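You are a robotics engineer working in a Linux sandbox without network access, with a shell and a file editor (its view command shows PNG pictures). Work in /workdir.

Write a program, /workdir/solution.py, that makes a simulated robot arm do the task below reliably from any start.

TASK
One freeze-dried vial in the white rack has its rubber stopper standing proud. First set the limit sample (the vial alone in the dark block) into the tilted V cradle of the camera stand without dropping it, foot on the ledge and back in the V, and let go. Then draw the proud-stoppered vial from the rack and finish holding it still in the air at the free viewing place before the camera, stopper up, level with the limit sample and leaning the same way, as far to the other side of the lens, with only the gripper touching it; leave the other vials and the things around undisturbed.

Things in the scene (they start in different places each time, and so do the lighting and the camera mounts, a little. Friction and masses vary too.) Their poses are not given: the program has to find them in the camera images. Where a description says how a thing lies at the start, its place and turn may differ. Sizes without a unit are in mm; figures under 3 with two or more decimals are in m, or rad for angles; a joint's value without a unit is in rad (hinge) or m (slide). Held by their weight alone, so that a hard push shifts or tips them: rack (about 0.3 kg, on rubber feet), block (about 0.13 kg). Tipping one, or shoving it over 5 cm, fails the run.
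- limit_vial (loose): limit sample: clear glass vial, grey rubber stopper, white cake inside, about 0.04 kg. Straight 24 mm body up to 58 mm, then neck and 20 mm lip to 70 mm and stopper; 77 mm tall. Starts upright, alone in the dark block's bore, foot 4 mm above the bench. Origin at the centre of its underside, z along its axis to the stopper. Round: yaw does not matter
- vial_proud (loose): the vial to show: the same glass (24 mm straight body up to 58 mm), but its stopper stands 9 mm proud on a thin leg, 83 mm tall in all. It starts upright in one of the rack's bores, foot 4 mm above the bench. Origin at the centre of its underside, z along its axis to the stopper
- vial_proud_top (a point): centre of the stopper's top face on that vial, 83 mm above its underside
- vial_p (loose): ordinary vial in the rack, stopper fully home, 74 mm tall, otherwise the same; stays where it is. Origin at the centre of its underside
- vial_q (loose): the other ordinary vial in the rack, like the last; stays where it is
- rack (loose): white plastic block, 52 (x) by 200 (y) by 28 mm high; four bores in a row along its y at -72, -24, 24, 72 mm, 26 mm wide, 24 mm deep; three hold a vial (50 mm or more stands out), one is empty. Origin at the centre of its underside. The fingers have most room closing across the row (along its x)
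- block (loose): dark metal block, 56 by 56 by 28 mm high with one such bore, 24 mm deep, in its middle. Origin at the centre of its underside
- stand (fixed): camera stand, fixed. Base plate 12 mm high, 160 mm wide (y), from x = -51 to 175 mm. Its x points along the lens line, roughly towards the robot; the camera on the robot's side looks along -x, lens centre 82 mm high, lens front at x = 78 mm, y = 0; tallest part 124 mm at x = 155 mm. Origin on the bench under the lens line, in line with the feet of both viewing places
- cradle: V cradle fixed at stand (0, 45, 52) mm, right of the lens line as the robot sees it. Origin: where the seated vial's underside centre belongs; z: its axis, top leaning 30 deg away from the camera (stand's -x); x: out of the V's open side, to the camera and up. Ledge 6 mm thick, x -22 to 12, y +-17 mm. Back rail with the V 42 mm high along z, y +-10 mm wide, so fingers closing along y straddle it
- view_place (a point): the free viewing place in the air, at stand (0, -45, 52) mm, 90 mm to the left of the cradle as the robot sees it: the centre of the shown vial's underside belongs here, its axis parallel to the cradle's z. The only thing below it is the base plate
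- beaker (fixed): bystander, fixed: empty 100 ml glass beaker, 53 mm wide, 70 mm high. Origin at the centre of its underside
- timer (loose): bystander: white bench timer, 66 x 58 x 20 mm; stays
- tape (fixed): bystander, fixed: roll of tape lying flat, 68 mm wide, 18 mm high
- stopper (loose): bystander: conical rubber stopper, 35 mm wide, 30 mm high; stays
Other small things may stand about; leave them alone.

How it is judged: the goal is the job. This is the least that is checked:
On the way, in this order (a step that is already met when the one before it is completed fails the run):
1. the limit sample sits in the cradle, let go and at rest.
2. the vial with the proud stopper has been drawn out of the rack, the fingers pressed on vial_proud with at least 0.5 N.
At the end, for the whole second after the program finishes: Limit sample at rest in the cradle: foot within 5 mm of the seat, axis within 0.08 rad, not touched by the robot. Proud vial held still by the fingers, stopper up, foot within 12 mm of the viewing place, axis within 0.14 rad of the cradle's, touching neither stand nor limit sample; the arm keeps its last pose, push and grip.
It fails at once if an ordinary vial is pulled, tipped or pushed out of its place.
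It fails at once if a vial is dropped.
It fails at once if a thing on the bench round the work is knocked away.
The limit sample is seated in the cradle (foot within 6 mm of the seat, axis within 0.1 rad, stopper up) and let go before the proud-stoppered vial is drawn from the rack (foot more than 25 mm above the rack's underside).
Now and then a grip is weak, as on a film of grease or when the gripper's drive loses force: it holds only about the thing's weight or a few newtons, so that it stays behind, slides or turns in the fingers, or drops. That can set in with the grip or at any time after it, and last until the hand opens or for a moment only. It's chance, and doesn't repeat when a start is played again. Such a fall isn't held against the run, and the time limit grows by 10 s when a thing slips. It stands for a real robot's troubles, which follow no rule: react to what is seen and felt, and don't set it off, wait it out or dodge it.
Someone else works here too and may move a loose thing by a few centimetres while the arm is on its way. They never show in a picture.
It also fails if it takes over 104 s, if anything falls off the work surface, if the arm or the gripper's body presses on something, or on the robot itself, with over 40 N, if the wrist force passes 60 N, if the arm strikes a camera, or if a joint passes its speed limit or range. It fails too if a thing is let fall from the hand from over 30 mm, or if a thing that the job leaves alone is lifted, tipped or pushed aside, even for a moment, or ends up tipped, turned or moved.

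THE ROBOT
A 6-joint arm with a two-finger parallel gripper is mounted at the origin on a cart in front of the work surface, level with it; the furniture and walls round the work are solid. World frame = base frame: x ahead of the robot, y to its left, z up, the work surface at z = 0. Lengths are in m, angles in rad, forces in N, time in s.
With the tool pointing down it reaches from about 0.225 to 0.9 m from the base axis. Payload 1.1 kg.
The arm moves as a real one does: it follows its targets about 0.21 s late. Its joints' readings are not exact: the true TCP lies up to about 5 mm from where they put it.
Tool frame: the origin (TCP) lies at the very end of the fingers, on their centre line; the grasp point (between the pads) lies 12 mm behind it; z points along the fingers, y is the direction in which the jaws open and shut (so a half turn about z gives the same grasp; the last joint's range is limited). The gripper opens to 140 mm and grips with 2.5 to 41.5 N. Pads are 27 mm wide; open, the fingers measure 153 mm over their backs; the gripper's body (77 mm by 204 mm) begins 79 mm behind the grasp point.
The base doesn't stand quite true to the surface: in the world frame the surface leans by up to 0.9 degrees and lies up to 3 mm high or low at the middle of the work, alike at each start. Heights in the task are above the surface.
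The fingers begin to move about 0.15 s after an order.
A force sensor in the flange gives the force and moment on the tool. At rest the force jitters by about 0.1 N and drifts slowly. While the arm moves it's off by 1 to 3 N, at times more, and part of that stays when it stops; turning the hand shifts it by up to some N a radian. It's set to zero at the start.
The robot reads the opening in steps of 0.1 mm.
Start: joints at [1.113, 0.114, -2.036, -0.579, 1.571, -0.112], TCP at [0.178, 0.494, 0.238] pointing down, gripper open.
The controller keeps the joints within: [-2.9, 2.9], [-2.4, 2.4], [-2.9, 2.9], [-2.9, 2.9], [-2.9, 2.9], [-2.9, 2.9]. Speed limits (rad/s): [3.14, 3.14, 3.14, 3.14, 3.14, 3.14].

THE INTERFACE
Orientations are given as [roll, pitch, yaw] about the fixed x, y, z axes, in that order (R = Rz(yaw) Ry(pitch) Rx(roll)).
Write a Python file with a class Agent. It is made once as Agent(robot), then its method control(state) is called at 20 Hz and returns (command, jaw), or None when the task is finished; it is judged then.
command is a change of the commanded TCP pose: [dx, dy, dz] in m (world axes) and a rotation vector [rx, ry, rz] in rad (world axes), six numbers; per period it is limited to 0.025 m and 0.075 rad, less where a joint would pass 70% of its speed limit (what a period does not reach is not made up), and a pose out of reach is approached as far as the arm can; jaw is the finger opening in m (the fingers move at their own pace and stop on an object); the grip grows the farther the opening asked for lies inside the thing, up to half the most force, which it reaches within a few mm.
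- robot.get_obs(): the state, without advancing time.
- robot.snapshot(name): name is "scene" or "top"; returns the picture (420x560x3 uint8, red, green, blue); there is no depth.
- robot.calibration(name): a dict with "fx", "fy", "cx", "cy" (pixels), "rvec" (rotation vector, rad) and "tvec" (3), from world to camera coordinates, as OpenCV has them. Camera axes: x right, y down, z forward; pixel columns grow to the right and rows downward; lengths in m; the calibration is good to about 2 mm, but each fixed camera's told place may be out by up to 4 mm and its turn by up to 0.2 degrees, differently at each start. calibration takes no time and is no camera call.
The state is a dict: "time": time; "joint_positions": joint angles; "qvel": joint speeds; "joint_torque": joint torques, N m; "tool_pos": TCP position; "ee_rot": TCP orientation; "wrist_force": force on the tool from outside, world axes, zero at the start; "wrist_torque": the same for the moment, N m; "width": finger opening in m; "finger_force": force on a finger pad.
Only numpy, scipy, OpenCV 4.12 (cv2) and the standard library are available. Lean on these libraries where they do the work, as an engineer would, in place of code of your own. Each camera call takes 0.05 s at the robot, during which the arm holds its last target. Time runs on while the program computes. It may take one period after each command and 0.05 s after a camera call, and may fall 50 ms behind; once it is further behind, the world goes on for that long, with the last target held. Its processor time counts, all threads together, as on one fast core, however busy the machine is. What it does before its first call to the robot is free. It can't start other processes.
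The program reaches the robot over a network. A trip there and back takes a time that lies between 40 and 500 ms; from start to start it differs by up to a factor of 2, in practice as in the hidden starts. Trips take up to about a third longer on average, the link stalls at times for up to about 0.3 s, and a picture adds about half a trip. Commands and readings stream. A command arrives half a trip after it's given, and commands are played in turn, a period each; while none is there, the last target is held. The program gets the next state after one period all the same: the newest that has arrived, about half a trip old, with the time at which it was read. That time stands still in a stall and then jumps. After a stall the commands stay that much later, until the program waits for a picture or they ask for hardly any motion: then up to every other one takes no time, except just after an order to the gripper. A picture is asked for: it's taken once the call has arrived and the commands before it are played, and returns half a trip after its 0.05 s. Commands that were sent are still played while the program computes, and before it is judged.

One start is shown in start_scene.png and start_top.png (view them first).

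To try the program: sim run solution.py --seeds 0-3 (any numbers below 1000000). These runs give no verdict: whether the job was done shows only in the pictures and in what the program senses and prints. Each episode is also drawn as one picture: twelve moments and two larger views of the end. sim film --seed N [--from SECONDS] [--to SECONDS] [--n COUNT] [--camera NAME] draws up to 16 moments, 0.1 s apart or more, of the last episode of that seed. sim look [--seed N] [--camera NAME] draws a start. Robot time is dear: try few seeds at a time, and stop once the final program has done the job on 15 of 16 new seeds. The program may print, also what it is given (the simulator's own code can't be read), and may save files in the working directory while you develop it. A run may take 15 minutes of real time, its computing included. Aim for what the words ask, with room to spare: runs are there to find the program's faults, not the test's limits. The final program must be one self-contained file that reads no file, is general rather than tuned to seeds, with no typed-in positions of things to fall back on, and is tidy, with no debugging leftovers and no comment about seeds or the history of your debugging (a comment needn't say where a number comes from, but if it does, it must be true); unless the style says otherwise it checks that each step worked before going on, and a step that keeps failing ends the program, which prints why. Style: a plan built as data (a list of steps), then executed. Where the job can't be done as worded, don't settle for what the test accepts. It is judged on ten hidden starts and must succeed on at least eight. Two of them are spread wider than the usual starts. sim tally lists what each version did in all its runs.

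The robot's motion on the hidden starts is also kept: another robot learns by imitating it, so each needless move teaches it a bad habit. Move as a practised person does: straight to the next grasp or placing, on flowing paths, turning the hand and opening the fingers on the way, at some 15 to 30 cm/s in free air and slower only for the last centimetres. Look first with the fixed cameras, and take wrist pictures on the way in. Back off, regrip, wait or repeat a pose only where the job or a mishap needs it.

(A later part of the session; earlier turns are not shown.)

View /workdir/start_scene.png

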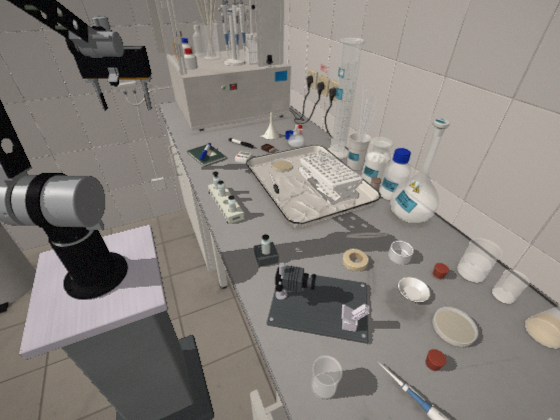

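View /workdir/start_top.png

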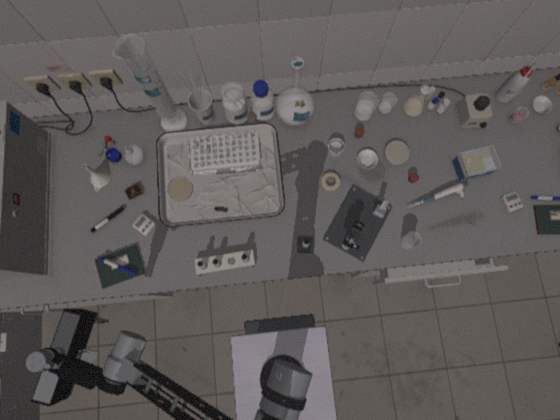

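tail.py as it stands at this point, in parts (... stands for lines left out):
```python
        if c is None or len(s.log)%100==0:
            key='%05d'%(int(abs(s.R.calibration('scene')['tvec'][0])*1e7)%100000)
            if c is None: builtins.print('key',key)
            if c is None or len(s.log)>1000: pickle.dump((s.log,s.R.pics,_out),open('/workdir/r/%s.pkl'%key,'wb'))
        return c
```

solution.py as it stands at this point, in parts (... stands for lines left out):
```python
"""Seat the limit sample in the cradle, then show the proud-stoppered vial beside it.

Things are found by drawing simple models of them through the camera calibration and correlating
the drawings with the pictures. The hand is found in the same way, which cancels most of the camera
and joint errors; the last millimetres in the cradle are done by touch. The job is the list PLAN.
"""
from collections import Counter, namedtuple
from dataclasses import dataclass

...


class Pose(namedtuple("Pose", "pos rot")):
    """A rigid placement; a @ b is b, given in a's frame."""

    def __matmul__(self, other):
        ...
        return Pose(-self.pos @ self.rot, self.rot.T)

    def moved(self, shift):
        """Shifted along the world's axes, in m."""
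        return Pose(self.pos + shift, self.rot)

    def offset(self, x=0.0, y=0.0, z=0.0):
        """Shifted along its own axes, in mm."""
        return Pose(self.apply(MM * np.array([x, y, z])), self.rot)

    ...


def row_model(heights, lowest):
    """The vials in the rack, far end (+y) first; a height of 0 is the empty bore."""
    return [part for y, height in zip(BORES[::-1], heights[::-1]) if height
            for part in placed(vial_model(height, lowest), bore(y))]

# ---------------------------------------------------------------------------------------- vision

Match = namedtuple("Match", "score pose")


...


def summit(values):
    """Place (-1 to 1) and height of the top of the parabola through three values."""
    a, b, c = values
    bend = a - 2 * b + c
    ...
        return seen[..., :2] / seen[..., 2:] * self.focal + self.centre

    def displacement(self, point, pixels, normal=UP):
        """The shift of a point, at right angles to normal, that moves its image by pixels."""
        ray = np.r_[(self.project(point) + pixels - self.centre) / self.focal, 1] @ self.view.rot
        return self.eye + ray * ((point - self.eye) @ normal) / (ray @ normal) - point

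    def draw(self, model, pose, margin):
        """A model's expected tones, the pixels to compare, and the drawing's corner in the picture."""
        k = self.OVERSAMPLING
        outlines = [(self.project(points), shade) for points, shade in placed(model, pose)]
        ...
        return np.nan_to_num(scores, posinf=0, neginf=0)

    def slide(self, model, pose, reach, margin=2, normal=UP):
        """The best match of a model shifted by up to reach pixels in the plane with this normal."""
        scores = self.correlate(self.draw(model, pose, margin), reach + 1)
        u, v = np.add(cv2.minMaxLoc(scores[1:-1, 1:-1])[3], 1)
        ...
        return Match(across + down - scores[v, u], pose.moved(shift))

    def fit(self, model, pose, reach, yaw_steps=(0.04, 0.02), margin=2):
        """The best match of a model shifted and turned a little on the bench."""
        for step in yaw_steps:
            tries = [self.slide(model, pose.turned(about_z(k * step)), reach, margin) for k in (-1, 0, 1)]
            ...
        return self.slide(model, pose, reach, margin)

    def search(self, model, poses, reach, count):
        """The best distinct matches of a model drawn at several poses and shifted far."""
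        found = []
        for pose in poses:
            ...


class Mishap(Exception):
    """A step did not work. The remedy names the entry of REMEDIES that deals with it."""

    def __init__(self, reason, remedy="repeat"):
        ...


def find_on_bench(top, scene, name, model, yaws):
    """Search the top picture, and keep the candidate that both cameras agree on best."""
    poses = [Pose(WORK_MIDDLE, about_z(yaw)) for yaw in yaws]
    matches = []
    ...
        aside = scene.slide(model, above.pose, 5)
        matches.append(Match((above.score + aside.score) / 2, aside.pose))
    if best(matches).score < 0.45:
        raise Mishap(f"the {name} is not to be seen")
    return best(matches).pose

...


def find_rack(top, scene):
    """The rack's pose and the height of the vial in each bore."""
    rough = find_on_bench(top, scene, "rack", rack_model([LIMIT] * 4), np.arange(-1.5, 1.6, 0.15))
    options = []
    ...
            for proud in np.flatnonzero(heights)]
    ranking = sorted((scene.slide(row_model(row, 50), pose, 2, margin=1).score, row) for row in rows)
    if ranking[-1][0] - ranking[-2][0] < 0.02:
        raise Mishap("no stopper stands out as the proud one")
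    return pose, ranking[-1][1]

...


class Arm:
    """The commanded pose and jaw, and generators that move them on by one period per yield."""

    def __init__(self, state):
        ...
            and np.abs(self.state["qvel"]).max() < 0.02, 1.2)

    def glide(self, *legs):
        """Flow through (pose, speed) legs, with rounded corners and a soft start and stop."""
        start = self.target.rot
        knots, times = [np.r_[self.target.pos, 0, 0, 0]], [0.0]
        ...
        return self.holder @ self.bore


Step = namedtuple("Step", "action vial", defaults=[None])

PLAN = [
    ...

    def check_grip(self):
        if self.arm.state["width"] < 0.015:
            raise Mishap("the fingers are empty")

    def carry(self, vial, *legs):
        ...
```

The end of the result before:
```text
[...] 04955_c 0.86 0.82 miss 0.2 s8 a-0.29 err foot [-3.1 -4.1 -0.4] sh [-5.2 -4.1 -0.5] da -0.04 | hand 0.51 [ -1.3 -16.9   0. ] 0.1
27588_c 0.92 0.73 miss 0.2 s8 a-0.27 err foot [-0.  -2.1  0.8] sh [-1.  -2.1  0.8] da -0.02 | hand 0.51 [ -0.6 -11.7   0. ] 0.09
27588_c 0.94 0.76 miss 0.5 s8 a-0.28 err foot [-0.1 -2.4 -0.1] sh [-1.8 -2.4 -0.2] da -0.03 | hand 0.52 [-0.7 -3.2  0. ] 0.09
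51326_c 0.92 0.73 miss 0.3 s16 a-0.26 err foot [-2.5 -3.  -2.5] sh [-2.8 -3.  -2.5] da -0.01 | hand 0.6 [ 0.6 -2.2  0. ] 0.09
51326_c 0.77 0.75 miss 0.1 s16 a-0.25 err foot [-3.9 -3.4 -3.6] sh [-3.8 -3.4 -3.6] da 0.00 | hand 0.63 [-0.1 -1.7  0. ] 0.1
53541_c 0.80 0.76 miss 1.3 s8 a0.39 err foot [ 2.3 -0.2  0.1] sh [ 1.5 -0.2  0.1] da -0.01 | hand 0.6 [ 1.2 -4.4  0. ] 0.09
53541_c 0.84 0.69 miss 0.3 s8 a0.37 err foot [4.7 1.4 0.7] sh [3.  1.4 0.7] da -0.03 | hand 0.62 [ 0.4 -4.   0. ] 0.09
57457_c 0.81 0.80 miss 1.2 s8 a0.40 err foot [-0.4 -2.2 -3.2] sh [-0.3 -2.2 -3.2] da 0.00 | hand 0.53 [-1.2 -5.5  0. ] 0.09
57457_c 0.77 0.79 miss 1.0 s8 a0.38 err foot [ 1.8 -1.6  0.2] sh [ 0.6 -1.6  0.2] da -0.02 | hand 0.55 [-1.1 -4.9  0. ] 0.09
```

```bash
cd /workdir; sim tally; cat > solution.py <<'E'
"""Seat the limit sample in the cradle, then show the proud-stoppered vial beside it.

Things are found by drawing simple models of them through the camera calibration and correlating
the drawings with the pictures. The hand and the held vial are found in the same way, which cancels
most of the camera and joint errors; the last millimetres in the cradle are done by touch.
The job is the list PLAN; REMEDIES says what to do when a step's check fails.
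"""
import copy
from collections import Counter, deque, namedtuple
from dataclasses import dataclass

import cv2
import numpy as np
from scipy.spatial.transform import Rotation

cv2.setNumThreads(1)

# ------------------------------------------------------------------------------------------ plan

Step = namedtuple("Step", "action vial", defaults=[None])
Remedy = namedtuple("Remedy", "actions resume_at")

PLAN = [
    Step("survey"),
    Step("reach", "limit"),
    Step("grasp", "limit"),
    Step("carry", "limit"),
    Step("inspect", "limit"),
    Step("seat", "limit"),
    Step("let_go", "limit"),
    Step("reach", "proud"),
    Step("grasp", "proud"),
    Step("carry", "proud"),
    Step("present", "proud"),
]

# What to do with the vial concerned, and at which of its steps the plan then goes on.
# A mishap that names no remedy has its step repeated.
REMEDIES = {
    "empty": Remedy(["back_off"], "reach"),
    "missing": Remedy(["search", "pick_up"], "carry"),
    "shifted": Remedy([], "carry"),
    "loose": Remedy(["set_down", "regrip"], "carry"),
    "askew": Remedy(["regrip"], "carry"),
}
MOST_TRIES = 4


class Mishap(Exception):
    """A step did not work."""

    def __init__(self, reason, remedy=None):
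        super().__init__(reason)
        self.remedy = remedy


# -------------------------------------------------------------------------------------- geometry

MM = 1e-3
UP = np.array([0.0, 0.0, 1.0])


def about_y(angle):
    return Rotation.from_rotvec([0, angle, 0]).as_matrix()


def about_z(angle):
    return Rotation.from_rotvec([0, 0, angle]).as_matrix()


def azimuth(vector):
    return np.arctan2(vector[1], vector[0])


def unit(vector):
    return vector / np.linalg.norm(vector)


class Pose(namedtuple("Pose", "pos rot")):
    """A rigid placement; a @ b is b, given in a's frame."""

    def __matmul__(self, other):
        return Pose(self.apply(other.pos), self.rot @ other.rot)

    def apply(self, points):
        return points @ self.rot.T + self.pos

    def inverse(self):
        return Pose(-self.pos @ self.rot, self.rot.T)

    def moved(self, shift):
        """Shifted along the world's axes, in m."""
        return Pose(self.pos + shift, self.rot)

    def offset(self, x=0.0, y=0.0, z=0.0):
        """Shifted along its own axes, in mm."""
        return Pose(self.apply(MM * np.array([x, y, z])), self.rot)

    def turned(self, rot):
        return Pose(self.pos, self.rot @ rot)

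    def swung(self, angle, pivot):
        """Turned about its y at the height pivot, in mm, on its own z."""
        return self.offset(z=pivot).turned(about_y(angle)).offset(z=-pivot)

    def deviation(self, other):
        """The other pose's place in this frame, in mm, and its turn about this frame's y."""
        pos, rot = self.inverse() @ other
        return pos / MM, np.arctan2(rot[0, 2], rot[2, 2])


WORLD = Pose(np.zeros(3), np.eye(3))


def on_bench(pose):
    """The pose put at the height of the work surface, whose slight lean was measured beforehand."""
    x, y, _ = pose.pos
    return Pose(np.array([x, y, -0.001 - 0.007 * y]), pose.rot)


# ---------------------------------------------------------------------------------------- models
# A model is a list of convex parts (corner points, shade), drawn in order. Sizes are in mm. Shades
# are brightnesses relative to the bench; a part whose shade is None is left out of the comparison.
# A vial's frame has z along its axis and y in the direction in which the fingers close on it.

BORES = (-72, -24, 24, 72)
ORDINARY, LIMIT, PROUD = 74, 77, 83
SHOULDER = 58
PLATE_TOP = 12
LEAN = np.radians(30)


def box(xs, ys, zs):
    return MM * np.array([(x, y, z) for x in xs for y in ys for z in zs], float)


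def cylinder(radius, zs, y=0.0):
    angles = np.linspace(0, 2 * np.pi, 16, endpoint=False)
    ring = np.c_[radius * np.cos(angles), y + radius * np.sin(angles)]
    return MM * np.vstack([np.c_[ring, np.full(len(ring), z)] for z in zs])


def placed(model, pose):
    return [(pose.apply(points), shade) for points, shade in model]


def middle(model, pose):
    return pose.apply(np.mean([points.mean(0) for points, shade in model if shade is not None], 0))


def bore(y=0):
    """A standing vial's pose in its holder's frame, for fingers closing along the holder's x."""
    return Pose(MM * np.array([0, y, 4]), about_z(-np.pi / 2))


def vial_model(height, lowest=0):
    return [(cylinder(12, (lowest, 56)), 0.85),
            (cylinder(11.5, (57, 60)), 1.15),
            (cylinder(9.5, (62, 70)), 1.05),
            (cylinder(6.5, (69, height - 3)), 0.25),
            (cylinder(9.5, (height - 3.5, height)), 0.25)]


def row_model(heights, lowest):
    """The vials in the rack, far end (+y) first; a height of 0 is the empty bore."""
    return [part for y, height in zip(BORES[::-1], heights[::-1]) if height
            for part in placed(vial_model(height, lowest), bore(y))]


def rack_model(heights):
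    body = [(box((-26, 26), (-100, 100), (0, 28)), 0.9), (box((-26, 26), (-100, 100), (28,)), 1.5)]
    holes = [(cylinder(13, (28,), y), 1.1) for y in BORES]
    return body + holes + row_model(heights, 24)


BLOCK_MODEL = [(cylinder(31, (0, 28)), 0.4)] + placed(vial_model(LIMIT, 24), bore())
STAND_MODEL = [(box((-51, 175), (-80, 80), (0, PLATE_TOP)), 0.45),
               (box((78, 170), (-22, 22), (60, 110)), 0.3),
               (box((-20, 12), (28, 62), (PLATE_TOP, 52)), 1.1),
               (box((-36, -12), (35, 55), (50, 85)), 1.1)]
SCREWS = box((-40.5, 164.5), (-68.3, 68.3), (0,))
SCREW_MODEL = [(cylinder(4.5, (13.5,)), 2.5)]
GLASS_MODEL = [(cylinder(11.5, (0, 60)), 2.0), (cylinder(9.5, (60, 70)), 2.0)]
HAND_MODEL = [(box((-19, 19), (-101, 101), (-195, -111)), 0.2),
              (box((-16, 16), (-98, 98), (-195,)), 1.0),
              (cylinder(42, (-195, -270)), None),
              (box((-60, -19), (-17, 17), (-140, -90)), None)]
FAR_PAD_MODEL = [(box((-13.5, 13.5), (-12,), (-45, 0)), 0.2)]
NEAR_FINGER_MODEL = [(box((-16, 16), (12, 19), (-91, 1.5)), None)]


# -------------------------------------------------------------------------------------- pictures

Match = namedtuple("Match", "score pose")
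Views = namedtuple("Views", "top scene")


def best(options):
    return max(options, key=lambda option: option[0])


def summit(values):
    """Place (-1 to 1) and height of the top of the parabola through three values."""
    a, b, c = values
    bend = a - 2 * b + c
    x = np.clip((a - c) / (2 * bend), -1, 1) if bend < 0 else np.sign(c - a)
    return x, b + x * (c - a) / 2 + bend * x * x / 2


def peak(scores):
    """Height of a score map's top, and its shift from the map's centre to a fraction of a pixel."""
    u, v = np.add(cv2.minMaxLoc(scores[1:-1, 1:-1])[3], 1)
    (du, across), (dv, down) = summit(scores[v, u - 1:u + 2]), summit(scores[v - 1:v + 2, u])
    return across + down - scores[v, u], np.array([u + du, v + dv]) - len(scores) // 2


class Picture:
    """One camera picture with its calibration. Models are compared with its layer `tone`."""

    OVERSAMPLING = 4

    def __init__(self, rgb, calibration):
        self.rgb = rgb.astype(np.float32)
        self.log_rgb = np.log(self.rgb + 10)
        self.tone = self.log_rgb[..., 1].copy()
        self.view = Pose(np.asarray(calibration["tvec"], float),
                         Rotation.from_rotvec(calibration["rvec"]).as_matrix())
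        self.focal = np.array([calibration["fx"], calibration["fy"]])
        self.centre = np.array([calibration["cx"], calibration["cy"]])

    @property
    def eye(self):
        return self.view.inverse().pos

    def with_tone(self, tone):
        other = copy.copy(self)
        other.tone = cv2.GaussianBlur(tone, (3, 3), 0.6)
        return other

    def greened_since(self, before):
        """The gain in green tint, which shows the vials' glass and is blind to shadows."""
        gain = (self.log_rgb - before.log_rgb) @ np.float32([-0.7, 1, -0.3])
        lit = np.clip((np.minimum(self.rgb, before.rgb)[..., 1] - 25) / 35, 0, 1)
        return self.with_tone(np.clip(gain, -0.05, 0.15) * lit)

    def changed_since(self, before):
        return self.with_tone(np.minimum(np.abs(self.log_rgb - before.log_rgb).max(2), 0.25))

    def project(self, points):
        seen = self.view.apply(points)
        return seen[..., :2] / seen[..., 2:] * self.focal + self.centre

    def displacement(self, point, pixels, normal=UP):
        """The shift of a point, at right angles to normal, that moves its image by pixels."""
        ray = np.r_[(self.project(point) + pixels - self.centre) / self.focal, 1] @ self.view.rot
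        return self.eye + ray * ((point - self.eye) @ normal) / (ray @ normal) - point

    def draw(self, model, pose, margin):
        """A model's expected tones, the pixels to compare, and the drawing's corner in the picture."""
        k = self.OVERSAMPLING
        outlines = [(self.project(points), shade) for points, shade in placed(model, pose)]
        extent = np.vstack([outline for outline, shade in outlines if shade is not None])
        corner = np.floor(extent.min(0)).astype(int) - margin - 1
        size = np.ceil(extent.max(0)).astype(int) + margin + 2 - corner
        shades = np.ones(size[::-1] * k, np.float32)
        kinds = np.zeros(shades.shape, np.uint8)  # 0 background, 1 drawn, 2 left out
        for outline, shade in outlines:
            hull = cv2.convexHull(np.round(((outline - corner + 0.5) * k - 0.5) * 16).astype(np.int32))
            cv2.fillConvexPoly(kinds, hull, 2 if shade is None else 1, shift=4)
            if shade is not None:
                cv2.fillConvexPoly(shades, hull, shade, shift=4)
        near = cv2.distanceTransform(np.uint8(kinds != 1), cv2.DIST_L2, 3) <= k * margin
        shades, mask = (cv2.resize(layer, tuple(size), interpolation=cv2.INTER_AREA)
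                        for layer in (shades, np.float32(near & (kinds != 2))))
        return np.log(cv2.GaussianBlur(shades, (3, 3), 0.55) + 0.07), np.float32(mask > 0.6), corner

    def correlate(self, model, pose, reach, margin):
        """A model's correlation with the picture at every shift up to reach pixels."""
        tones, mask, corner = self.draw(model, pose, margin)
        size = np.array(tones.shape[::-1]) + 2 * np.asarray(reach)
        window = cv2.getRectSubPix(self.tone, tuple(size), tuple(corner - reach + (size - 1) / 2))
        scores = cv2.matchTemplate(window, tones, cv2.TM_CCOEFF_NORMED, mask=mask)
        return np.where(np.abs(scores) <= 1, scores, 0)

    def slide(self, model, pose, reach, margin=2, normal=UP):
        """The best match of a model shifted by up to reach pixels in the plane with this normal."""
        score, pixels = peak(self.correlate(model, pose, reach + 1, margin))
        return Match(score, pose.moved(self.displacement(middle(model, pose), pixels, normal)))

    def fit(self, model, pose, reach, yaw_steps=(0.04, 0.02)):
        """The best match of a model shifted and turned a little on the bench."""
        for step in yaw_steps:
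            tries = [self.slide(model, pose.turned(about_z(k * step)), reach) for k in (-1, 0, 1)]
            turn = about_z(step * summit([match.score for match in tries])[0])
            pose, reach = Pose(best(tries).pose.pos, pose.rot @ turn), 2
        return self.slide(model, pose, reach)

    def search(self, model, poses, reach, count):
        """The best distinct matches of a model drawn at several poses and shifted far."""
        found = []
        for pose in poses:
            scores = self.correlate(model, pose, reach, 3)
            for _ in range(count):
                _, score, _, place = cv2.minMaxLoc(scores)
                cv2.circle(scores, place, 6, -1, -1)
                shift = self.displacement(middle(model, pose), np.subtract(place, reach))
                found.append(Match(score, pose.moved(shift)))
        kept = []
        for match in sorted(found, key=lambda match: -match.score):
            if all(np.linalg.norm(match.pose.pos - other.pose.pos) > 0.025 for other in kept):
                kept.append(match)
        return kept[:count]


def triangulate(pictures, points):
    """Where the cameras' rays through these points meet, and by how far they miss it."""
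    rays = [unit(point - picture.eye) for picture, point in zip(pictures, points)]
    across = [np.eye(3) - np.outer(ray, ray) for ray in rays]
    matrix = np.vstack(across)
    wanted = np.concatenate([m @ point for m, point in zip(across, points)])
    meeting = np.linalg.lstsq(matrix, wanted, rcond=None)[0]
    return meeting, np.linalg.norm(matrix @ meeting - wanted)


# -------------------------------------------------------------------------------- finding things

WORK_MIDDLE = np.array([0.55, 0.0, 0.0])  # the searched part of the bench: its middle...
WORK_REACH = (190, 90)                    # ...and half its extent in the top picture, in pixels


def find_on_bench(views, name, model, yaws):
    """Search the top picture, and keep the candidate that both cameras agree on best."""
    poses = [Pose(WORK_MIDDLE, about_z(yaw)) for yaw in yaws]
    matches = []
    for candidate in views.top.search(model, poses, WORK_REACH, 4):
        above = views.top.fit(model, on_bench(candidate.pose), 4, (0.08, 0.04) if len(poses) > 1 else ())
        aside = views.scene.slide(model, above.pose, 5)
        matches.append(Match((above.score + aside.score) / 2, aside.pose))
    if best(matches).score < 0.45:
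        raise Mishap(f"the {name} is not to be seen")
    return best(matches).pose


def find_screws(picture, stand, reach):
    return [picture.slide(SCREW_MODEL, stand.offset(*screw / MM), reach, margin=1) for screw in SCREWS]


def find_stand(views):
    """The stand's pose, from the screws in the corners of its plate."""
    rough = find_on_bench(views, "stand", STAND_MODEL, np.pi + np.arange(-1.3, 1.0, 0.15))
    matches = find_screws(views.scene, rough, 2)
    scores = np.array([match.score for match in matches])
    clear = scores >= min(0.8, np.sort(scores)[-2])
    own, seen = SCREWS[clear], np.array([match.pose.pos for match in matches])[clear]
    plane = np.array([1, 1j, 0])
    rot = about_z(np.angle(np.vdot((own - own.mean(0)) @ plane, (seen - seen.mean(0)) @ plane)))
    return Pose(seen.mean(0) - rot @ own.mean(0), rot)


def find_top_camera_error(top, stand):
    """How far from where the scene camera sees the stand the top camera sees it."""
    rough = top.slide(STAND_MODEL, stand, 5).pose
    seen = [match.pose.pos for match in find_screws(top, rough, 2)]
    return np.median(seen - stand.apply(SCREWS), axis=0)


def find_rack(views):
    """The rack's pose and the height of the vial in each bore."""
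    top, scene = views
    rough = find_on_bench(views, "rack", rack_model([LIMIT] * 4), np.arange(-1.5, 1.6, 0.15))
    options = []
    for empty in range(4):
        heights = [0 if k == empty else LIMIT for k in range(4)]
        for bores_off in (-1, 0, 1):
            guess = rough.offset(y=48 * bores_off)
            above, aside = top.slide(rack_model(heights), guess, 4), scene.slide(rack_model(heights), guess, 3)
            options.append((above.score + aside.score, aside.pose, heights))
    _, pose, heights = best(options)
    pose = scene.fit(rack_model(heights), pose, 2).pose
    rows = [[PROUD if k == proud else ORDINARY if heights[k] else 0 for k in range(4)]
            for proud in np.flatnonzero(heights)]
    ranking = sorted((scene.slide(row_model(row, 50), pose, 2, margin=1).score, row) for row in rows)
    if ranking[-1][0] - ranking[-2][0] < 0.02:
        raise Mishap("no stopper stands out as the proud one")
    return pose, ranking[-1][1]


def measure_vial(views, before, height, expected, hand=None):
    """The pose of a vial over the stand, which may have slid or swung from where it is expected.

    The scene camera gives its outline from the side, the top camera its place along the fingers'
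    closing direction. Hand is the pose of the hand that holds it, if any.
    """
    top, scene = views
    green = scene.greened_since(before.scene)
    behind, in_front = (placed(model, hand) if hand else [] for model in (FAR_PAD_MODEL, NEAR_FINGER_MODEL))
    head = [(cylinder(12, (0, 56)), None)] + vial_model(height, 50)

    def attempt(slid, swing):
        pose = expected.offset(z=-slid).swung(swing, SHOULDER)
        outline = green.correlate(placed(GLASS_MODEL, pose) + in_front, WORLD, 5, 4)
        detail = scene.correlate(behind + placed(head, pose) + in_front, WORLD, 5, 0 if hand else 1)
        score, pixels = peak((2 * outline + detail) / 3)
        shift = scene.displacement(pose.offset(z=SHOULDER).pos, pixels, pose.rot[:, 1])
        return score, pose.moved(shift), slid, swing

    slides = (-8, 0, 8, 16) if hand else (0,)
    _, _, slid, swing = best([attempt(s, a) for s in slides for a in np.arange(-0.6, 0.61, 0.15)])
    swing += 0.08 * summit([attempt(slid, swing + 0.08 * k)[0] for k in (-1, 0, 1)])[0]
    score, pose, _, _ = attempt(slid, swing)
    above = top.slide(vial_model(height, 45), pose, 4, margin=1)
    shoulders = [match.offset(z=SHOULDER).pos for match in (above.pose, pose)]
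    shoulder, miss = triangulate(views, shoulders)
    if above.score > 0.6 and miss < 3 * MM:
        pose = pose.moved(shoulder - shoulders[1])
    return Match(score, pose)


def find_fallen_vial(views, before, height, stand, taken):
    """A vial lying or standing where the scene has changed, away from the points in taken."""
    top, scene = views
    change = scene.changed_since(before.scene)
    _, _, stats, centres = cv2.connectedComponentsWithStats(np.uint8(cv2.blur(change.tone, (3, 3)) > 0.1))
    model, lying = vial_model(height), about_y(-np.pi / 2)

    def attempt(point, rot, centre_height, reach):
        x, y, _ = stand.inverse().apply(point) / MM
        floor = PLATE_TOP if -51 < x < 175 and abs(y) < 80 else 0
        centre = on_bench(Pose(point, rot)).moved((floor + centre_height) * MM * UP)
        pose = centre.offset(z=-height / 2)
        score, pixels = peak(scene.correlate(model, pose, reach, 2)
                             + change.correlate([(cylinder(12, (0, height)), 2.0)], pose, reach, 3))
        pose = pose.moved(scene.displacement(centre.pos, pixels))
        return Match((score + top.slide(model, pose, 3).score) / 3, pose)

    matches = []
    for centre in centres[1:][stats[1:, cv2.CC_STAT_AREA] > 20]:
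        point = WORK_MIDDLE + 12 * MM * UP
        point = point + scene.displacement(point, centre - scene.project(point))
        if point[0] > 0.25 and np.linalg.norm(point) < 0.8:
            matches.append(attempt(point, about_z(azimuth(-point)), height / 2, 14))
            matches += [attempt(point, about_z(yaw) @ lying, 12, 10) for yaw in np.arange(0, 6.2, 0.26)]
    matches = [match for match in matches if match.score > 0.45
               and all(np.linalg.norm(match.pose.pos - point) > 0.02 for point in taken)]
    if not matches:
        raise Mishap("the vial is nowhere to be seen")
    pose = best(matches).pose
    if pose.rot[2, 2] > 0.5:
        return pose
    point = pose.offset(z=height / 2).pos
    return best([attempt(point, about_z(yaw) @ pose.rot, 12, 3) for yaw in np.arange(-0.2, 0.21, 0.05)]).pose


# ------------------------------------------------------------------------------------------- arm

PERIOD = 0.05
FAST, BRISK, CAREFUL, FEELING = 0.27, 0.15, 0.08, 0.005  # m/s
TURN_RATE = 1.1                                          # rad/s
TOUCH = 1.2                                              # N


class Arm:
    """The commanded pose and jaw, and generators that move them on by one period per yield."""

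    def __init__(self, state):
        self.state = state
        self.target = self.pose
        self.jaw = state["width"]

    @property
    def pose(self):
        return Pose(np.array(self.state["tool_pos"]),
                    Rotation.from_euler("xyz", self.state["ee_rot"]).as_matrix())

    def hold(self, seconds):
        for _ in range(round(seconds / PERIOD)):
            yield

    def wait_until(self, condition, timeout):
        for _ in range(round(timeout / PERIOD)):
            if condition():
                return
            yield

    def move_jaw(self, opening, speed):
        count = int(np.ceil(abs(opening - self.jaw) / (speed * PERIOD)))
        for jaw in np.linspace(self.jaw, opening, count + 1)[1:]:
            self.jaw = jaw
            yield

    def glide(self, *legs):
        """Flow through (pose, speed) legs, with rounded corners and a soft start and stop."""
        here, times = self.target, [0.0]
        knots = [np.r_[here.pos, Rotation.from_matrix(here.rot).as_quat()]]
        for pose, speed in legs:
            quaternion = Rotation.from_matrix(pose.rot).as_quat()
            knots.append(np.r_[pose.pos, quaternion if quaternion @ knots[-1][3:] > 0 else -quaternion])
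            turn = Rotation.from_matrix(pose.rot @ here.rot.T).magnitude()
            times.append(times[-1] + max(np.linalg.norm(pose.pos - here.pos) / speed, turn / TURN_RATE, 1e-3))
            here = pose
        window = np.hanning(11)[1:-1]
        lead = (len(window) - 1) * PERIOD
        clock = np.arange(PERIOD - lead, times[-1] + lead + PERIOD, PERIOD)
        path = [np.convolve(np.interp(clock, times, values), window / window.sum(), "valid")
                for values in np.transpose(knots)]
        for point in np.transpose(path):
            self.target = Pose(point[:3], Rotation.from_quat(point[3:]).as_matrix())
            yield

    def feel(self, direction, travel):
        """Creep along direction until the force against it jumps, and ease back to that place.

        Returns whether anything was touched within the travel. The force sensor drifts, so each
        reading is compared with those just before it; the readings come late, so the target is
        never let run far ahead of them.
        """
        start, aim = self.target, 0.0
        recent = deque(maxlen=10)
        for _ in range(round((travel / FEELING + 1.5) / PERIOD)):
            reached = (self.pose.pos - start.pos) @ direction
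            recent.append(-np.dot(self.state["wrist_force"], direction))
            if reached < -1.5 * MM:
                recent.clear()
            elif recent[-1] - np.median(recent) > TOUCH:
                for eased in np.linspace(aim, min(aim, reached + 0.8 * MM), 4)[1:]:
                    self.target = start.moved(eased * direction)
                    yield
                return True
            aim = max(aim, min(aim + FEELING * PERIOD, reached + 4.5 * MM, travel))
            self.target = start.moved(aim * direction)
            yield
        return False


# ------------------------------------------------------------------------------------------- job

OPEN, AJAR, SHUT = 0.064, 0.048, 0.012  # jaw orders, m
BODY_WIDTH, NECK_WIDTH = 0.022, 0.015   # least openings on a vial's body and on its head, m
FIRM = 12.0                             # least pad force of a sound grip, N
HOVER = 100                             # fingertips above a vial's foot for the close look, mm
FACING = np.diag([-1.0, 1.0, -1.0])     # from a vial's frame to a hand pointing down its axis
FOOT_FIRST = 0.04                       # tilt that brings the foot into the V before the top, rad
SLANT = np.radians(60)                  # between the fingers and the axis of a vial picked up lying


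@dataclass
class Vial:
    height: int                # mm
    grasp_height: int          # fingertips above the foot, mm
    clear_height: float        # foot height that clears what stands round it, m
    holder: Pose               # the rack or block it starts in
    holder_model: list
    bore: Pose                 # its place in the holder's frame
    goal: Pose                 # where it is carried to
    pose: Pose = None          # where it rests while it is not held
    in_hand: Pose = None       # its pose in the tool frame while it is held
    by_head: bool = False      # it has slid so far that the fingers hold only its lip or stopper
    slips: int = 0             # times it was seen to have moved in the present grip

    def grip(self, lift=0):
        """The hand's pose for grasping it along its axis, or lift mm short of that."""
        return self.pose.offset(z=self.grasp_height + lift).turned(FACING)


class Job:
    """The plan's actions. Poses of things are as the scene camera sees them."""

    def __init__(self, robot, arm):
        self.robot, self.arm = robot, arm
        self.home = arm.target
        self.vials = {}
        self.start_views = self.stand = self.cradle = self.view_place = None
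        self.top_error = np.zeros(3)  # where the top camera sees a point, less where the scene camera does
        self.skew = np.zeros(3)       # where the scene camera sees the hand, less where the joints put it

    def run(self):
        todo, failures = list(PLAN), Counter()
        while todo:
            step = todo.pop(0)
            try:
                yield from getattr(self, step.action)(self.vials.get(step.vial))
            except Mishap as mishap:
                failures[step] += 1
                print(f"{self.arm.state['time']:.1f} s, {step.action} {step.vial or ''}: {mishap}")
                if failures[step] == MOST_TRIES:
                    print(f"Giving up: {step.action} has failed {MOST_TRIES} times.")
                    return
                if mishap.remedy is None:
                    todo.insert(0, step)
                else:
                    actions, resume_at = REMEDIES[mishap.remedy]
                    todo = [Step(action, step.vial) for action in actions]
                    todo += PLAN[PLAN.index(Step(resume_at, step.vial)):]
        print("Done: the limit sample is seated and the proud-stoppered vial is shown.")

    # Looking and handling

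    def look(self, camera):
        picture = Picture(self.robot.snapshot(camera), self.robot.calibration(camera))
        if camera == "top":
            picture.view = picture.view @ WORLD.moved(self.top_error)
        self.arm.state = self.robot.get_obs()
        return picture

    def look_with_both(self):
        return Views(self.look("top"), self.look("scene"))

    def move_hand(self, *legs):
        return self.arm.glide(*[(pose.moved(-self.skew), speed) for pose, speed in legs])

    def move_vial(self, vial, *legs):
        for _ in self.move_hand(*[(pose @ vial.in_hand.inverse(), speed) for pose, speed in legs]):
            yield
            self.check_grip(vial)

    @property
    def hand(self):
        """Where the hand has been sent."""
        return self.arm.target.moved(self.skew)

    def check_grip(self, vial):
        width = self.arm.state["width"]
        if width < NECK_WIDTH:
            raise Mishap("the fingers are empty", "empty")
        if width < BODY_WIDTH and not vial.by_head:
            vial.by_head = True
            vial.in_hand = Pose(vial.in_hand.offset(z=-SHOULDER - 6).pos * [1, 1, 0] + (SHOULDER + 6) * MM * UP,
                                vial.in_hand.rot)
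            raise Mishap("the vial has slid down to its neck", "shifted")

    def close_on(self, vial):
        """Close the fingers, afresh if they press too weakly, and note how the vial lies in them."""
        arm = self.arm
        for _ in range(MOST_TRIES):
            yield from arm.move_jaw(SHUT, 0.12)
            yield from arm.wait_until(lambda: arm.state["finger_force"] > FIRM, 1.2)
            if arm.state["finger_force"] > FIRM or arm.state["width"] < NECK_WIDTH:
                break
            yield from arm.move_jaw(AJAR, 0.15)
            yield from arm.hold(0.3)
        if not BODY_WIDTH < arm.state["width"] < 0.027 or arm.state["finger_force"] <= FIRM:
            raise Mishap("the fingers have not closed firmly on the vial's body", "empty")
        vial.in_hand, vial.by_head, vial.slips = self.hand.inverse() @ vial.pose, False, 0

    def release(self):
        yield from self.arm.move_jaw(0.03, 0.08)
        yield from self.arm.move_jaw(AJAR, 0.15)
        yield from self.arm.hold(0.1)

    def find_in_holder(self, scene, vial):
        """Follow the holder, in case it has been moved, and find the vial's head above its bore."""
        round_holder = vial.holder_model is BLOCK_MODEL
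        turns = [0.0] if round_holder else np.arange(-0.5, 0.51, 0.1)
        poses = [vial.holder.turned(about_z(turn)) for turn in turns]
        rough = scene.search(vial.holder_model, poses, 25, 1)[0]
        holder = scene.fit(vial.holder_model, on_bench(rough.pose), 2, () if round_holder else (0.04, 0.02))
        head = scene.slide(vial_model(vial.height, 50), holder.pose @ vial.bore, 1, margin=1)
        if head.score < 0.6:
            raise Mishap("the vial is not in its bore", "missing")
        vial.holder, vial.pose = holder.pose, head.pose

    # Steps of the plan

    def survey(self, _):
        """Find the stand, the block and the rack, and tell which vial has the proud stopper."""
        yield
        self.top_error = np.zeros(3)
        views = self.start_views = self.look_with_both()
        self.stand = find_stand(views)
        self.cradle = self.stand.offset(0, 45, 52).turned(about_y(-LEAN))
        self.view_place = self.cradle.offset(y=-90)
        block = find_on_bench(views, "block", BLOCK_MODEL, [0.0])
        block = block.turned(about_z(azimuth(block.pos - views.scene.eye) - np.pi / 2))
        rack, heights = find_rack(views)
        self.top_error = find_top_camera_error(views.top, self.stand)
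        self.vials = {
            "limit": Vial(LIMIT, 39, 0.07, block, BLOCK_MODEL, bore(),
                          self.cradle.offset(12, 0, 22).turned(about_y(FOOT_FIRST))),
            "proud": Vial(PROUD, 32, 0.115, rack, rack_model(heights), bore(BORES[heights.index(PROUD)]),
                          self.view_place),
        }

    def reach(self, vial):
        """Bring the fingers over the vial, and look at the hand and the vial together."""
        self.arm.jaw = OPEN
        vial.pose = vial.holder @ vial.bore
        hover = vial.grip(HOVER - vial.grasp_height)
        way_back = (self.hand.pos - hover.pos) * [1, 1, 0]
        approach = hover.moved(min(1, np.linalg.norm(way_back) / 0.1) * (0.04 * unit(way_back + 1e-9) + 0.02 * UP))
        yield from self.move_hand((approach, FAST), (hover, BRISK))
        yield from self.arm.hold(0.2)
        scene = self.look("scene")
        hand = self.arm.pose
        seen = scene.slide(HAND_MODEL, hand, 5, normal=UP + 0.5 * unit(scene.eye - hand.pos))
        if seen.score > 0.55:
            self.skew = seen.pose.pos - hand.pos
        self.find_in_holder(scene, vial)

    def grasp(self, vial):
        yield from self.move_hand((vial.grip(HOVER - 5 - vial.grasp_height), BRISK), (vial.grip(), 0.12))
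        yield from self.close_on(vial)

    def carry(self, vial):
        """Draw the vial straight up, and bring it to its goal from the left, behind the lens."""
        start = self.hand @ vial.in_hand
        legs = []
        rise = vial.clear_height - start.pos[2]
        if rise > 0:
            legs += [(start.moved(min(rise, 0.03) * UP), CAREFUL), (start.moved(rise * UP), 0.2)]
        if abs(vial.goal.deviation(start)[0][1]) > 50:
            legs.append((vial.goal.offset(14, -55, 22), FAST))
        yield from self.move_vial(vial, *legs, (vial.goal, 0.12))

    def inspect(self, vial):
        """See where the held vial really is, and correct the hand's and the grip's poses by that."""
        yield from self.arm.hold(0.15)
        views = self.look_with_both()
        self.check_grip(vial)
        hand = self.arm.pose.moved(self.skew)
        expected = hand @ vial.in_hand
        score, seen = measure_vial(views, self.start_views, vial.height, expected, hand)
        if score < 0.5:
            raise Mishap("the held vial cannot be made out")
        (_, aside, along), swing = expected.deviation(seen)
        if abs(swing) < 0.07:
            seen = seen.swung(-swing, 25)
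        self.skew = self.skew + aside * MM * expected.rot[:, 1]
        vial.in_hand = self.arm.pose.moved(self.skew).inverse() @ seen
        vial.slips += abs(swing) > 0.12 or abs(along) > 8
        if abs(swing) > 0.3 or vial.slips > 1 or vial.by_head or self.arm.state["finger_force"] < FIRM:
            raise Mishap("the vial is loose in the fingers", "loose")
        return seen

    def seat(self, vial):
        """Feel the vial into the V, then down on to the ledge."""
        outward, _, upward = self.cradle.rot.T
        yield from self.move_vial(vial, (self.cradle.offset(5, 0, 5).turned(about_y(FOOT_FIRST)), 0.05))
        in_v = yield from self.arm.feel(-outward, 13 * MM)
        self.check_grip(vial)
        if not in_v:
            raise Mishap("the V is not felt", "shifted")
        yield from self.arm.feel(-upward, 11 * MM)
        self.check_grip(vial)

    def let_go(self, vial):
        """Open, withdraw along the vial's axis, and see that it sits in the seat."""
        yield from self.release()
        yield from self.move_hand((self.hand.offset(z=-65), BRISK))
        score, vial.pose = measure_vial(self.look_with_both(), self.start_views, vial.height, self.cradle)
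        if score < 0.5:
            raise Mishap("the vial is not in the cradle", "missing")
        place, swing = self.cradle.deviation(vial.pose)
        if np.linalg.norm(place[:2]) > 4.5 or abs(swing) > 0.08:
            raise Mishap(f"the vial sits {np.linalg.norm(place[:2]):.0f} mm and {swing:.2f} rad off", "askew")

    def present(self, vial):
        """Trim the hand's pose until the vial is seen at the viewing place."""
        for _ in range(MOST_TRIES):
            slips = vial.slips
            place, swing = vial.goal.deviation((yield from self.inspect(vial)))
            if np.linalg.norm(place) < 6 and abs(swing) < 0.07 and vial.slips == slips:
                return
            yield from self.move_vial(vial, (vial.goal, 0.05))
        raise Mishap("the vial does not stay at the viewing place", "loose")

    # Steps of the remedies

    def back_off(self, vial):
        """Open and rise, and see whether the vial has stayed in its bore."""
        yield from self.release()
        yield from self.move_hand((self.hand.moved(max(0.0, 0.13 - self.hand.pos[2]) * UP), BRISK))
        self.find_in_holder(self.look("scene"), vial)

    def search(self, vial):
        """Go back to the start pose, where the first pictures show what has changed, and look."""
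        if np.linalg.norm(self.arm.target.pos - self.home.pos) > MM:
            self.arm.jaw = 0.14
            yield from self.arm.glide((self.upright_hand(self.hand.pos, 0.2), FAST), (self.home, FAST))
        yield from self.arm.hold(0.5)
        rack = self.vials["proud"].holder
        taken = [(rack @ bore(y)).pos for y in BORES]
        if vial is self.vials["proud"]:
            taken.append(self.cradle.pos)
        vial.pose = find_fallen_vial(self.look_with_both(), self.start_views, vial.height, self.stand, taken)

    @staticmethod
    def upright_hand(point, height):
        """The hand over a point, pointing down, its last joint in the middle of its range."""
        return Pose(np.r_[point[:2], height], about_z(azimuth(-point)) @ FACING)

    def pick_up(self, vial):
        """Take a vial from the bench; a lying one at a slant, so that it can be shown stopper up."""
        grip = vial.grip()
        if vial.pose.rot[2, 2] < 0.5:
            heading = azimuth(vial.pose.rot[:, 2] @ about_z(azimuth(vial.pose.pos)))
            within_range = about_z(np.clip(heading, -2.6, 2.6) - heading)
            vial.pose = Pose(vial.pose.offset(z=45).pos, within_range @ vial.pose.rot).offset(z=-45)
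            grip = vial.pose.offset(x=-2, z=42).turned(about_y(SLANT) @ FACING)
        outline = box(np.linspace(-57, 19, 5), np.linspace(-102, 102, 11), (-90, -150))
        x, y, z = (self.stand.inverse() @ grip).apply(np.vstack([outline, np.zeros(3)])).T / MM
        if np.any((x > 60) & (x < 195) & (np.abs(y) < 45) & (z < 130)):
            raise Mishap("the vial lies too near the stand's camera", "missing")
        self.arm.jaw = AJAR
        yield from self.move_hand((self.upright_hand((grip.pos + self.hand.pos) / 2, 0.2), FAST),
                                  (grip.offset(z=-130), FAST), (grip.offset(z=-25), BRISK), (grip, 0.05))
        yield from self.close_on(vial)
        raised = self.upright_hand(grip.pos, 0.17)
        yield from self.move_vial(vial, (vial.pose.moved(0.12 * UP), BRISK), (raised @ vial.in_hand, FAST))

    def set_down(self, vial):
        """Stand the vial on the plate below the viewing place and let go."""
        vial.pose = self.stand.offset(10, -45, PLATE_TOP)
        legs = [(vial.pose.offset(z=40), BRISK), (vial.pose.offset(z=4), CAREFUL)]
        if self.view_place.deviation(self.hand)[0][1] > 45:
            legs.insert(0, ((self.hand @ vial.in_hand).offset(10, -50, 10), BRISK))
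        yield from self.move_vial(vial, *legs)
        yield from self.arm.feel(-UP, 7 * MM)
        yield from self.release()

    def regrip(self, vial):
        """Grasp afresh a vial that rests between or just below the open fingers."""
        yield from self.move_hand((vial.grip(), 0.1))
        yield from self.close_on(vial)
        vial.clear_height = vial.pose.pos[2] + 0.01 if vial.pose.pos[2] < 0.03 else 0.0


class Agent:
    def __init__(self, robot):
        self.arm = Arm(robot.get_obs())
        self.ticks = Job(robot, self.arm).run()

    def control(self, state):
        self.arm.state = state
        before = self.arm.target
        try:
            next(self.ticks)
        except StopIteration:
            return None
        after = self.arm.target
        turn = Rotation.from_matrix(after.rot @ before.rot.T).as_rotvec()
        return np.r_[after.pos - before.pos, turn], float(self.arm.jaw)
E
cat > tail.py <<'E'

import pickle, os, sys, time, io, builtins
np.set_printoptions(precision=1,suppress=True)
_Agent=Agent; _out=[]
def print(*a):
    _out.append(' '.join(map(str,a))); builtins.print(*a)
class _R:
    def __init__(s,r): s.r=r; s.pics=[]; s.tag=''
    def get_obs(s): return s.r.get_obs()
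    def calibration(s,n): return s.r.calibration(n)
    def snapshot(s,n):
        im=s.r.snapshot(n); j=sys._getframe(1).f_locals.get('self')
        f=sys._getframe(2).f_code.co_name
        if f=='look_with_both': f=sys._getframe(3).f_code.co_name
        s.pics.append(dict(tag=f,cam=n,im=im,cal=s.r.calibration(n),st=s.r.get_obs(),skew=j.skew.copy(),te=j.top_error,stand=j.stand and tuple(j.stand),
             vials={k:{a:(tuple(b) if isinstance(b,Pose) else b) for a,b in vars(v).items()} for k,v in j.vials.items()})); return im
_mv=measure_vial
def measure_vial(v,b,h,e,hand=None):
    m=_mv(v,b,h,e,hand); p,a=e.deviation(m.pose); print(' held' if hand else ' SEATED','%.2f'%m.score,p,'%.2f'%a); return m
_f=Arm.feel
def _feel(s,d,t):
    p=s.target.pos; r=yield from _f(s,d,t); print(' feel',r,'%.1f'%((s.target.pos-p)@d/MM)); return r
Arm.feel=_feel
_h=Job.find_in_holder
def _fh(s,sc,v):
    p=v.holder; _h(s,sc,v); d=(v.holder.pos-p.pos)/MM
    print(' holder',d,'%.2f'%azimuth(p.rot.T@v.holder.rot[:,0]),'MOVED' if np.linalg.norm(d)>8 else '','skew',s.skew/MM)
Job.find_in_holder=_fh
class Agent(_Agent):
    def __init__(s,r):
        s.R=_R(r); s.log=[]; super().__init__(s.R)
    def control(s,st):
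        c=super().control(st)
        g=s.ticks.gi_yieldfrom
        s.log.append((g.gi_code.co_name if g else '',st,tuple(s.arm.target),s.arm.jaw))
        if c is None or len(s.log)%100==0:
            key='%05d'%(int(abs(s.R.calibration('scene')['tvec'][0])*1e7)%100000)
            if c is None: builtins.print('key',key)
            if c is None or len(s.log)>600: pickle.dump((s.log,s.R.pics,_out),open('/workdir/r/%s.pkl'%key,'wb'))
        return c
E
mv r r2; mkdir r; cat solution.py tail.py > dev.py; sim run dev.py --seeds 17-24 | grep -v -e drawn -e printed | sed 's/(forces smoothed.*limit)//'
```

```text
version 1, grab.py: 2 runs, on seeds 0-1; peak wrist force 0 N, highest fall 0 mm, largest shift of a thing to be left alone 0 mm
version 2, grab.py: 22 runs, on seeds 2-23; peak wrist force 0 N, highest fall 0 mm, largest shift of a thing to be left alone 0 mm
version 3, exp.py: 2 runs, on seeds 0-1; peak wrist force 8 N, highest fall 0 mm, largest shift of a thing to be left alone 0 mm
version 4, dev.py: 6 runs, on seeds 2-7; peak wrist force 10 N, highest fall 0 mm, largest shift of a thing to be left alone 1 mm
version 5, dev.py: 2 runs, on seeds 6-7; peak wrist force 11 N, highest fall 4 mm, largest shift of a thing to be left alone 1 mm
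version 6, dev.py: 6 runs, on seeds 6-11; peak wrist force 10 N, highest fall 0 mm, largest shift of a thing to be left alone 2 mm
version 7, dev.py: 5 runs, on seeds 12-16; peak wrist force 24 N, highest fall 0 mm, largest shift of a thing to be left alone 1 mm
The program as it stands hasn't run.
seed 17: ran (33.26 s, 1.27 s of it while the program computed)
  peaks : {'wrist_N': 8.31, 'joint_speed': 0.31}
     holder [ 0.2 -0.1  0. ] 0.00  skew [0.9 2.2 0.7]
     held 0.74 [-0.1 -5.8 -3.9] -0.02
     feel True 7.8
     feel True 6.8
     SEATED 0.73 [2.7 1.5 1.8] -0.01
     holder [ 0.7  0.3 -0. ] -0.01  skew [1.9 1.2 0.5]
     held 0.83 [ 4.9 -5.4 -0.5] -0.05
     held 0.86 [2.9 1.6 2.6] -0.02
    Done: the limit sample is seated and the proud-stoppered vial is shown.
    key 40437
seed 18: ran (41.64 s, 1.36 s of it while the program computed)
  peaks : {'wrist_N': 12.5, 'joint_speed': 0.29}
     holder [-0.4 -0.2  0.1] -0.00  skew [ 0.4 -1.5 -0.4]
     held 0.93 [9.  1.6 5. ] -0.06
     feel True -0.0
     feel True 1.0
     SEATED 0.94 [ 2.  -4.6  0.8] -0.01
    16.6 s, let_go limit: the vial sits 5 mm and -0.01 rad off
     held 0.94 [-6.7 -6.4 -3.2] 0.07
     feel True 10.0
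     feel True 7.3
     SEATED 0.94 [1.1 3.6 0.6] 0.00
     holder [0.6 1.1 0.1] -0.01  skew [ 2.2 -5.2 -1.4]
     held 0.85 [ 9.3 -6.4 -2.7] -0.04
     held 0.94 [4.1 2.5 2.7] -0.02
    Done: the limit sample is seated and the proud-stoppered vial is shown.
    key 66276
seed 19: ran (40.5 s, 1.38 s of it while the program computed)
  peaks : {'wrist_N': 8.74, 'joint_speed': 0.32}
     holder [0.4 1.3 0.1] -0.00  skew [-3.7 -0.5 -0.6]
     held 0.88 [ 8.2 -0.2  3.6] -0.04
     feel True 0.8
     feel True 1.5
     SEATED 0.88 [ 1.4 -5.   0.1] -0.01
    16.0 s, let_go limit: the vial sits 5 mm and -0.01 rad off
     held 0.85 [-6.8 -6.3 -4.2] 0.07
     feel True 10.8
     feel True 9.0
     SEATED 0.90 [-0.2  2.4 -0.1] 0.02
     holder [0.3 0.7 0. ] 0.00  skew [-3.4 -3.3 -1.4]
     held 0.90 [ 4.9 -8.2 -5.1] -0.03
     held 0.93 [0.9 1.4 1.9] 0.01
    Done: the limit sample is seated and the proud-stoppered vial is shown.
    key 67816
seed 20: ran (30.11 s, 1.25 s of it while the program computed)
  peaks : {'wrist_N': 10.12, 'joint_speed': 0.26}
     holder [ 0.3  0.2 -0. ] 0.00  skew [0.2 1.5 0.5]
     held 0.68 [-1.4 -2.  -0.6] -0.03
     feel True 7.9
     feel True 5.8
     SEATED 0.76 [-1.7 -0.6  1.2] 0.03
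     holder [-2.3 -0.6 -0. ] 0.06  skew [-0.3 -1.2 -0.5]
     held 0.82 [14.8  0.9  3. ] -0.13
     held 0.83 [0.2 0.  1.2] 0.02
    Done: the limit sample is seated and the proud-stoppered vial is shown.
    key 80390
seed 21: ran (30.21 s, 1.17 s of it while the program computed)
  peaks : {'wrist_N': 7.26, 'joint_speed': 0.27}
     holder [ 0.4  0.4 -0. ] -0.00  skew [1.7 7.2 2.3]
     held 0.93 [5.4 2.2 4.9] -0.07
     feel True 0.9
     feel True 1.4
     SEATED 0.92 [ 2.9 -3.   2.1] -0.02
     holder [-0.4 -0.1 -0. ] -0.00  skew [3.  6.4 2.3]
     held 0.82 [10.  -1.1  4.5] -0.07
     held 0.93 [-0.6  2.6  2.1] 0.05
    Done: the limit sample is seated and the proud-stoppered vial is shown.
    key 04755
seed 22: ran (32.47 s, 1.23 s of it while the program computed)
  peaks : {'wrist_N': 6.64, 'joint_speed': 0.31}
     holder [-0.   0.2  0. ] -0.00  skew [-2.9 -1.  -0.6]
     held 0.84 [ 4.6 -5.5 -2.5] -0.08
     feel True 5.4
     feel True 6.3
     SEATED 0.77 [0.7 0.2 1.2] -0.01
     holder [-0.3  0.4  0. ] 0.00  skew [-1.4 -2.8 -1. ]
     held 0.89 [ 3.  -6.9 -3.2] -0.02
     held 0.93 [1.3 1.  1.1] -0.02
    Done: the limit sample is seated and the proud-stoppered vial is shown.
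    key 27792
seed 23: ran (51.18 s, 1.54 s of it while the program computed)
  peaks : {'wrist_N': 8.43, 'joint_speed': 0.31}
     holder [-0.2  0.1 -0. ] -0.00  skew [-2.   0.4 -0.1]
     held 0.91 [ 8.9 -0.   4.3] -0.06
     feel True 1.7
     feel True 1.0
     SEATED 0.92 [ 5.1 -2.3  1.6] -0.02
    16.0 s, let_go limit: the vial sits 6 mm and -0.02 rad off
     held 0.93 [-8.2 -5.2 -3.3] 0.07
     feel True 8.8
     feel True 6.6
     SEATED 0.93 [3.8 3.2 1.7] -0.01
    26.6 s, let_go limit: the vial sits 5 mm and -0.01 rad off
     held 0.94 [ 1.3  2.5 -1.2] -0.03
     feel True 4.0
     feel True 4.6
     SEATED 0.93 [ 4.4 -0.   1.6] -0.04
     holder [-1.   0.1 -0. ] 0.01  skew [ 0.5 -0.2 -0. ]
     held 0.84 [ 9.9 -2.  -1.1] -0.04
     held 0.91 [3.  3.7 3.5] 0.02
     held 0.90 [-0.  -0.1  0. ] 0.03
    Done: the limit sample is seated and the proud-stoppered vial is shown.
    key 72245
seed 24: ran (37.12 s, 1.33 s of it while the program computed)
  peaks : {'wrist_N': 11.53, 'joint_speed': 0.3}
     holder [ 0.4 -0.3  0.1] 0.00  skew [-3.8 -3.4 -1.4]
     held 0.89 [ 8.6 -0.   3.2] -0.03
     feel True 0.4
     feel True 2.0
     SEATED 0.85 [ 3.8 -4.9  1.3] -0.01
    15.7 s, let_go limit: the vial sits 6 mm and -0.01 rad off
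     held 0.91 [ 1.6 -0.   0.8] 0.06
     feel True 1.6
     feel True 1.0
     SEATED 0.85 [ 1.9 -2.   2.1] 0.01
     holder [-0.1  0.3  0.1] 0.00  skew [-4.1 -6.3 -2.5]
     held 0.84 [ 3.  -9.4 -1.5] -0.03
     held 0.90 [2.8 2.7 2. ] -0.01
    Done: the limit sample is seated and the proud-stoppered vial is shown.
    key 85141
8 run
```

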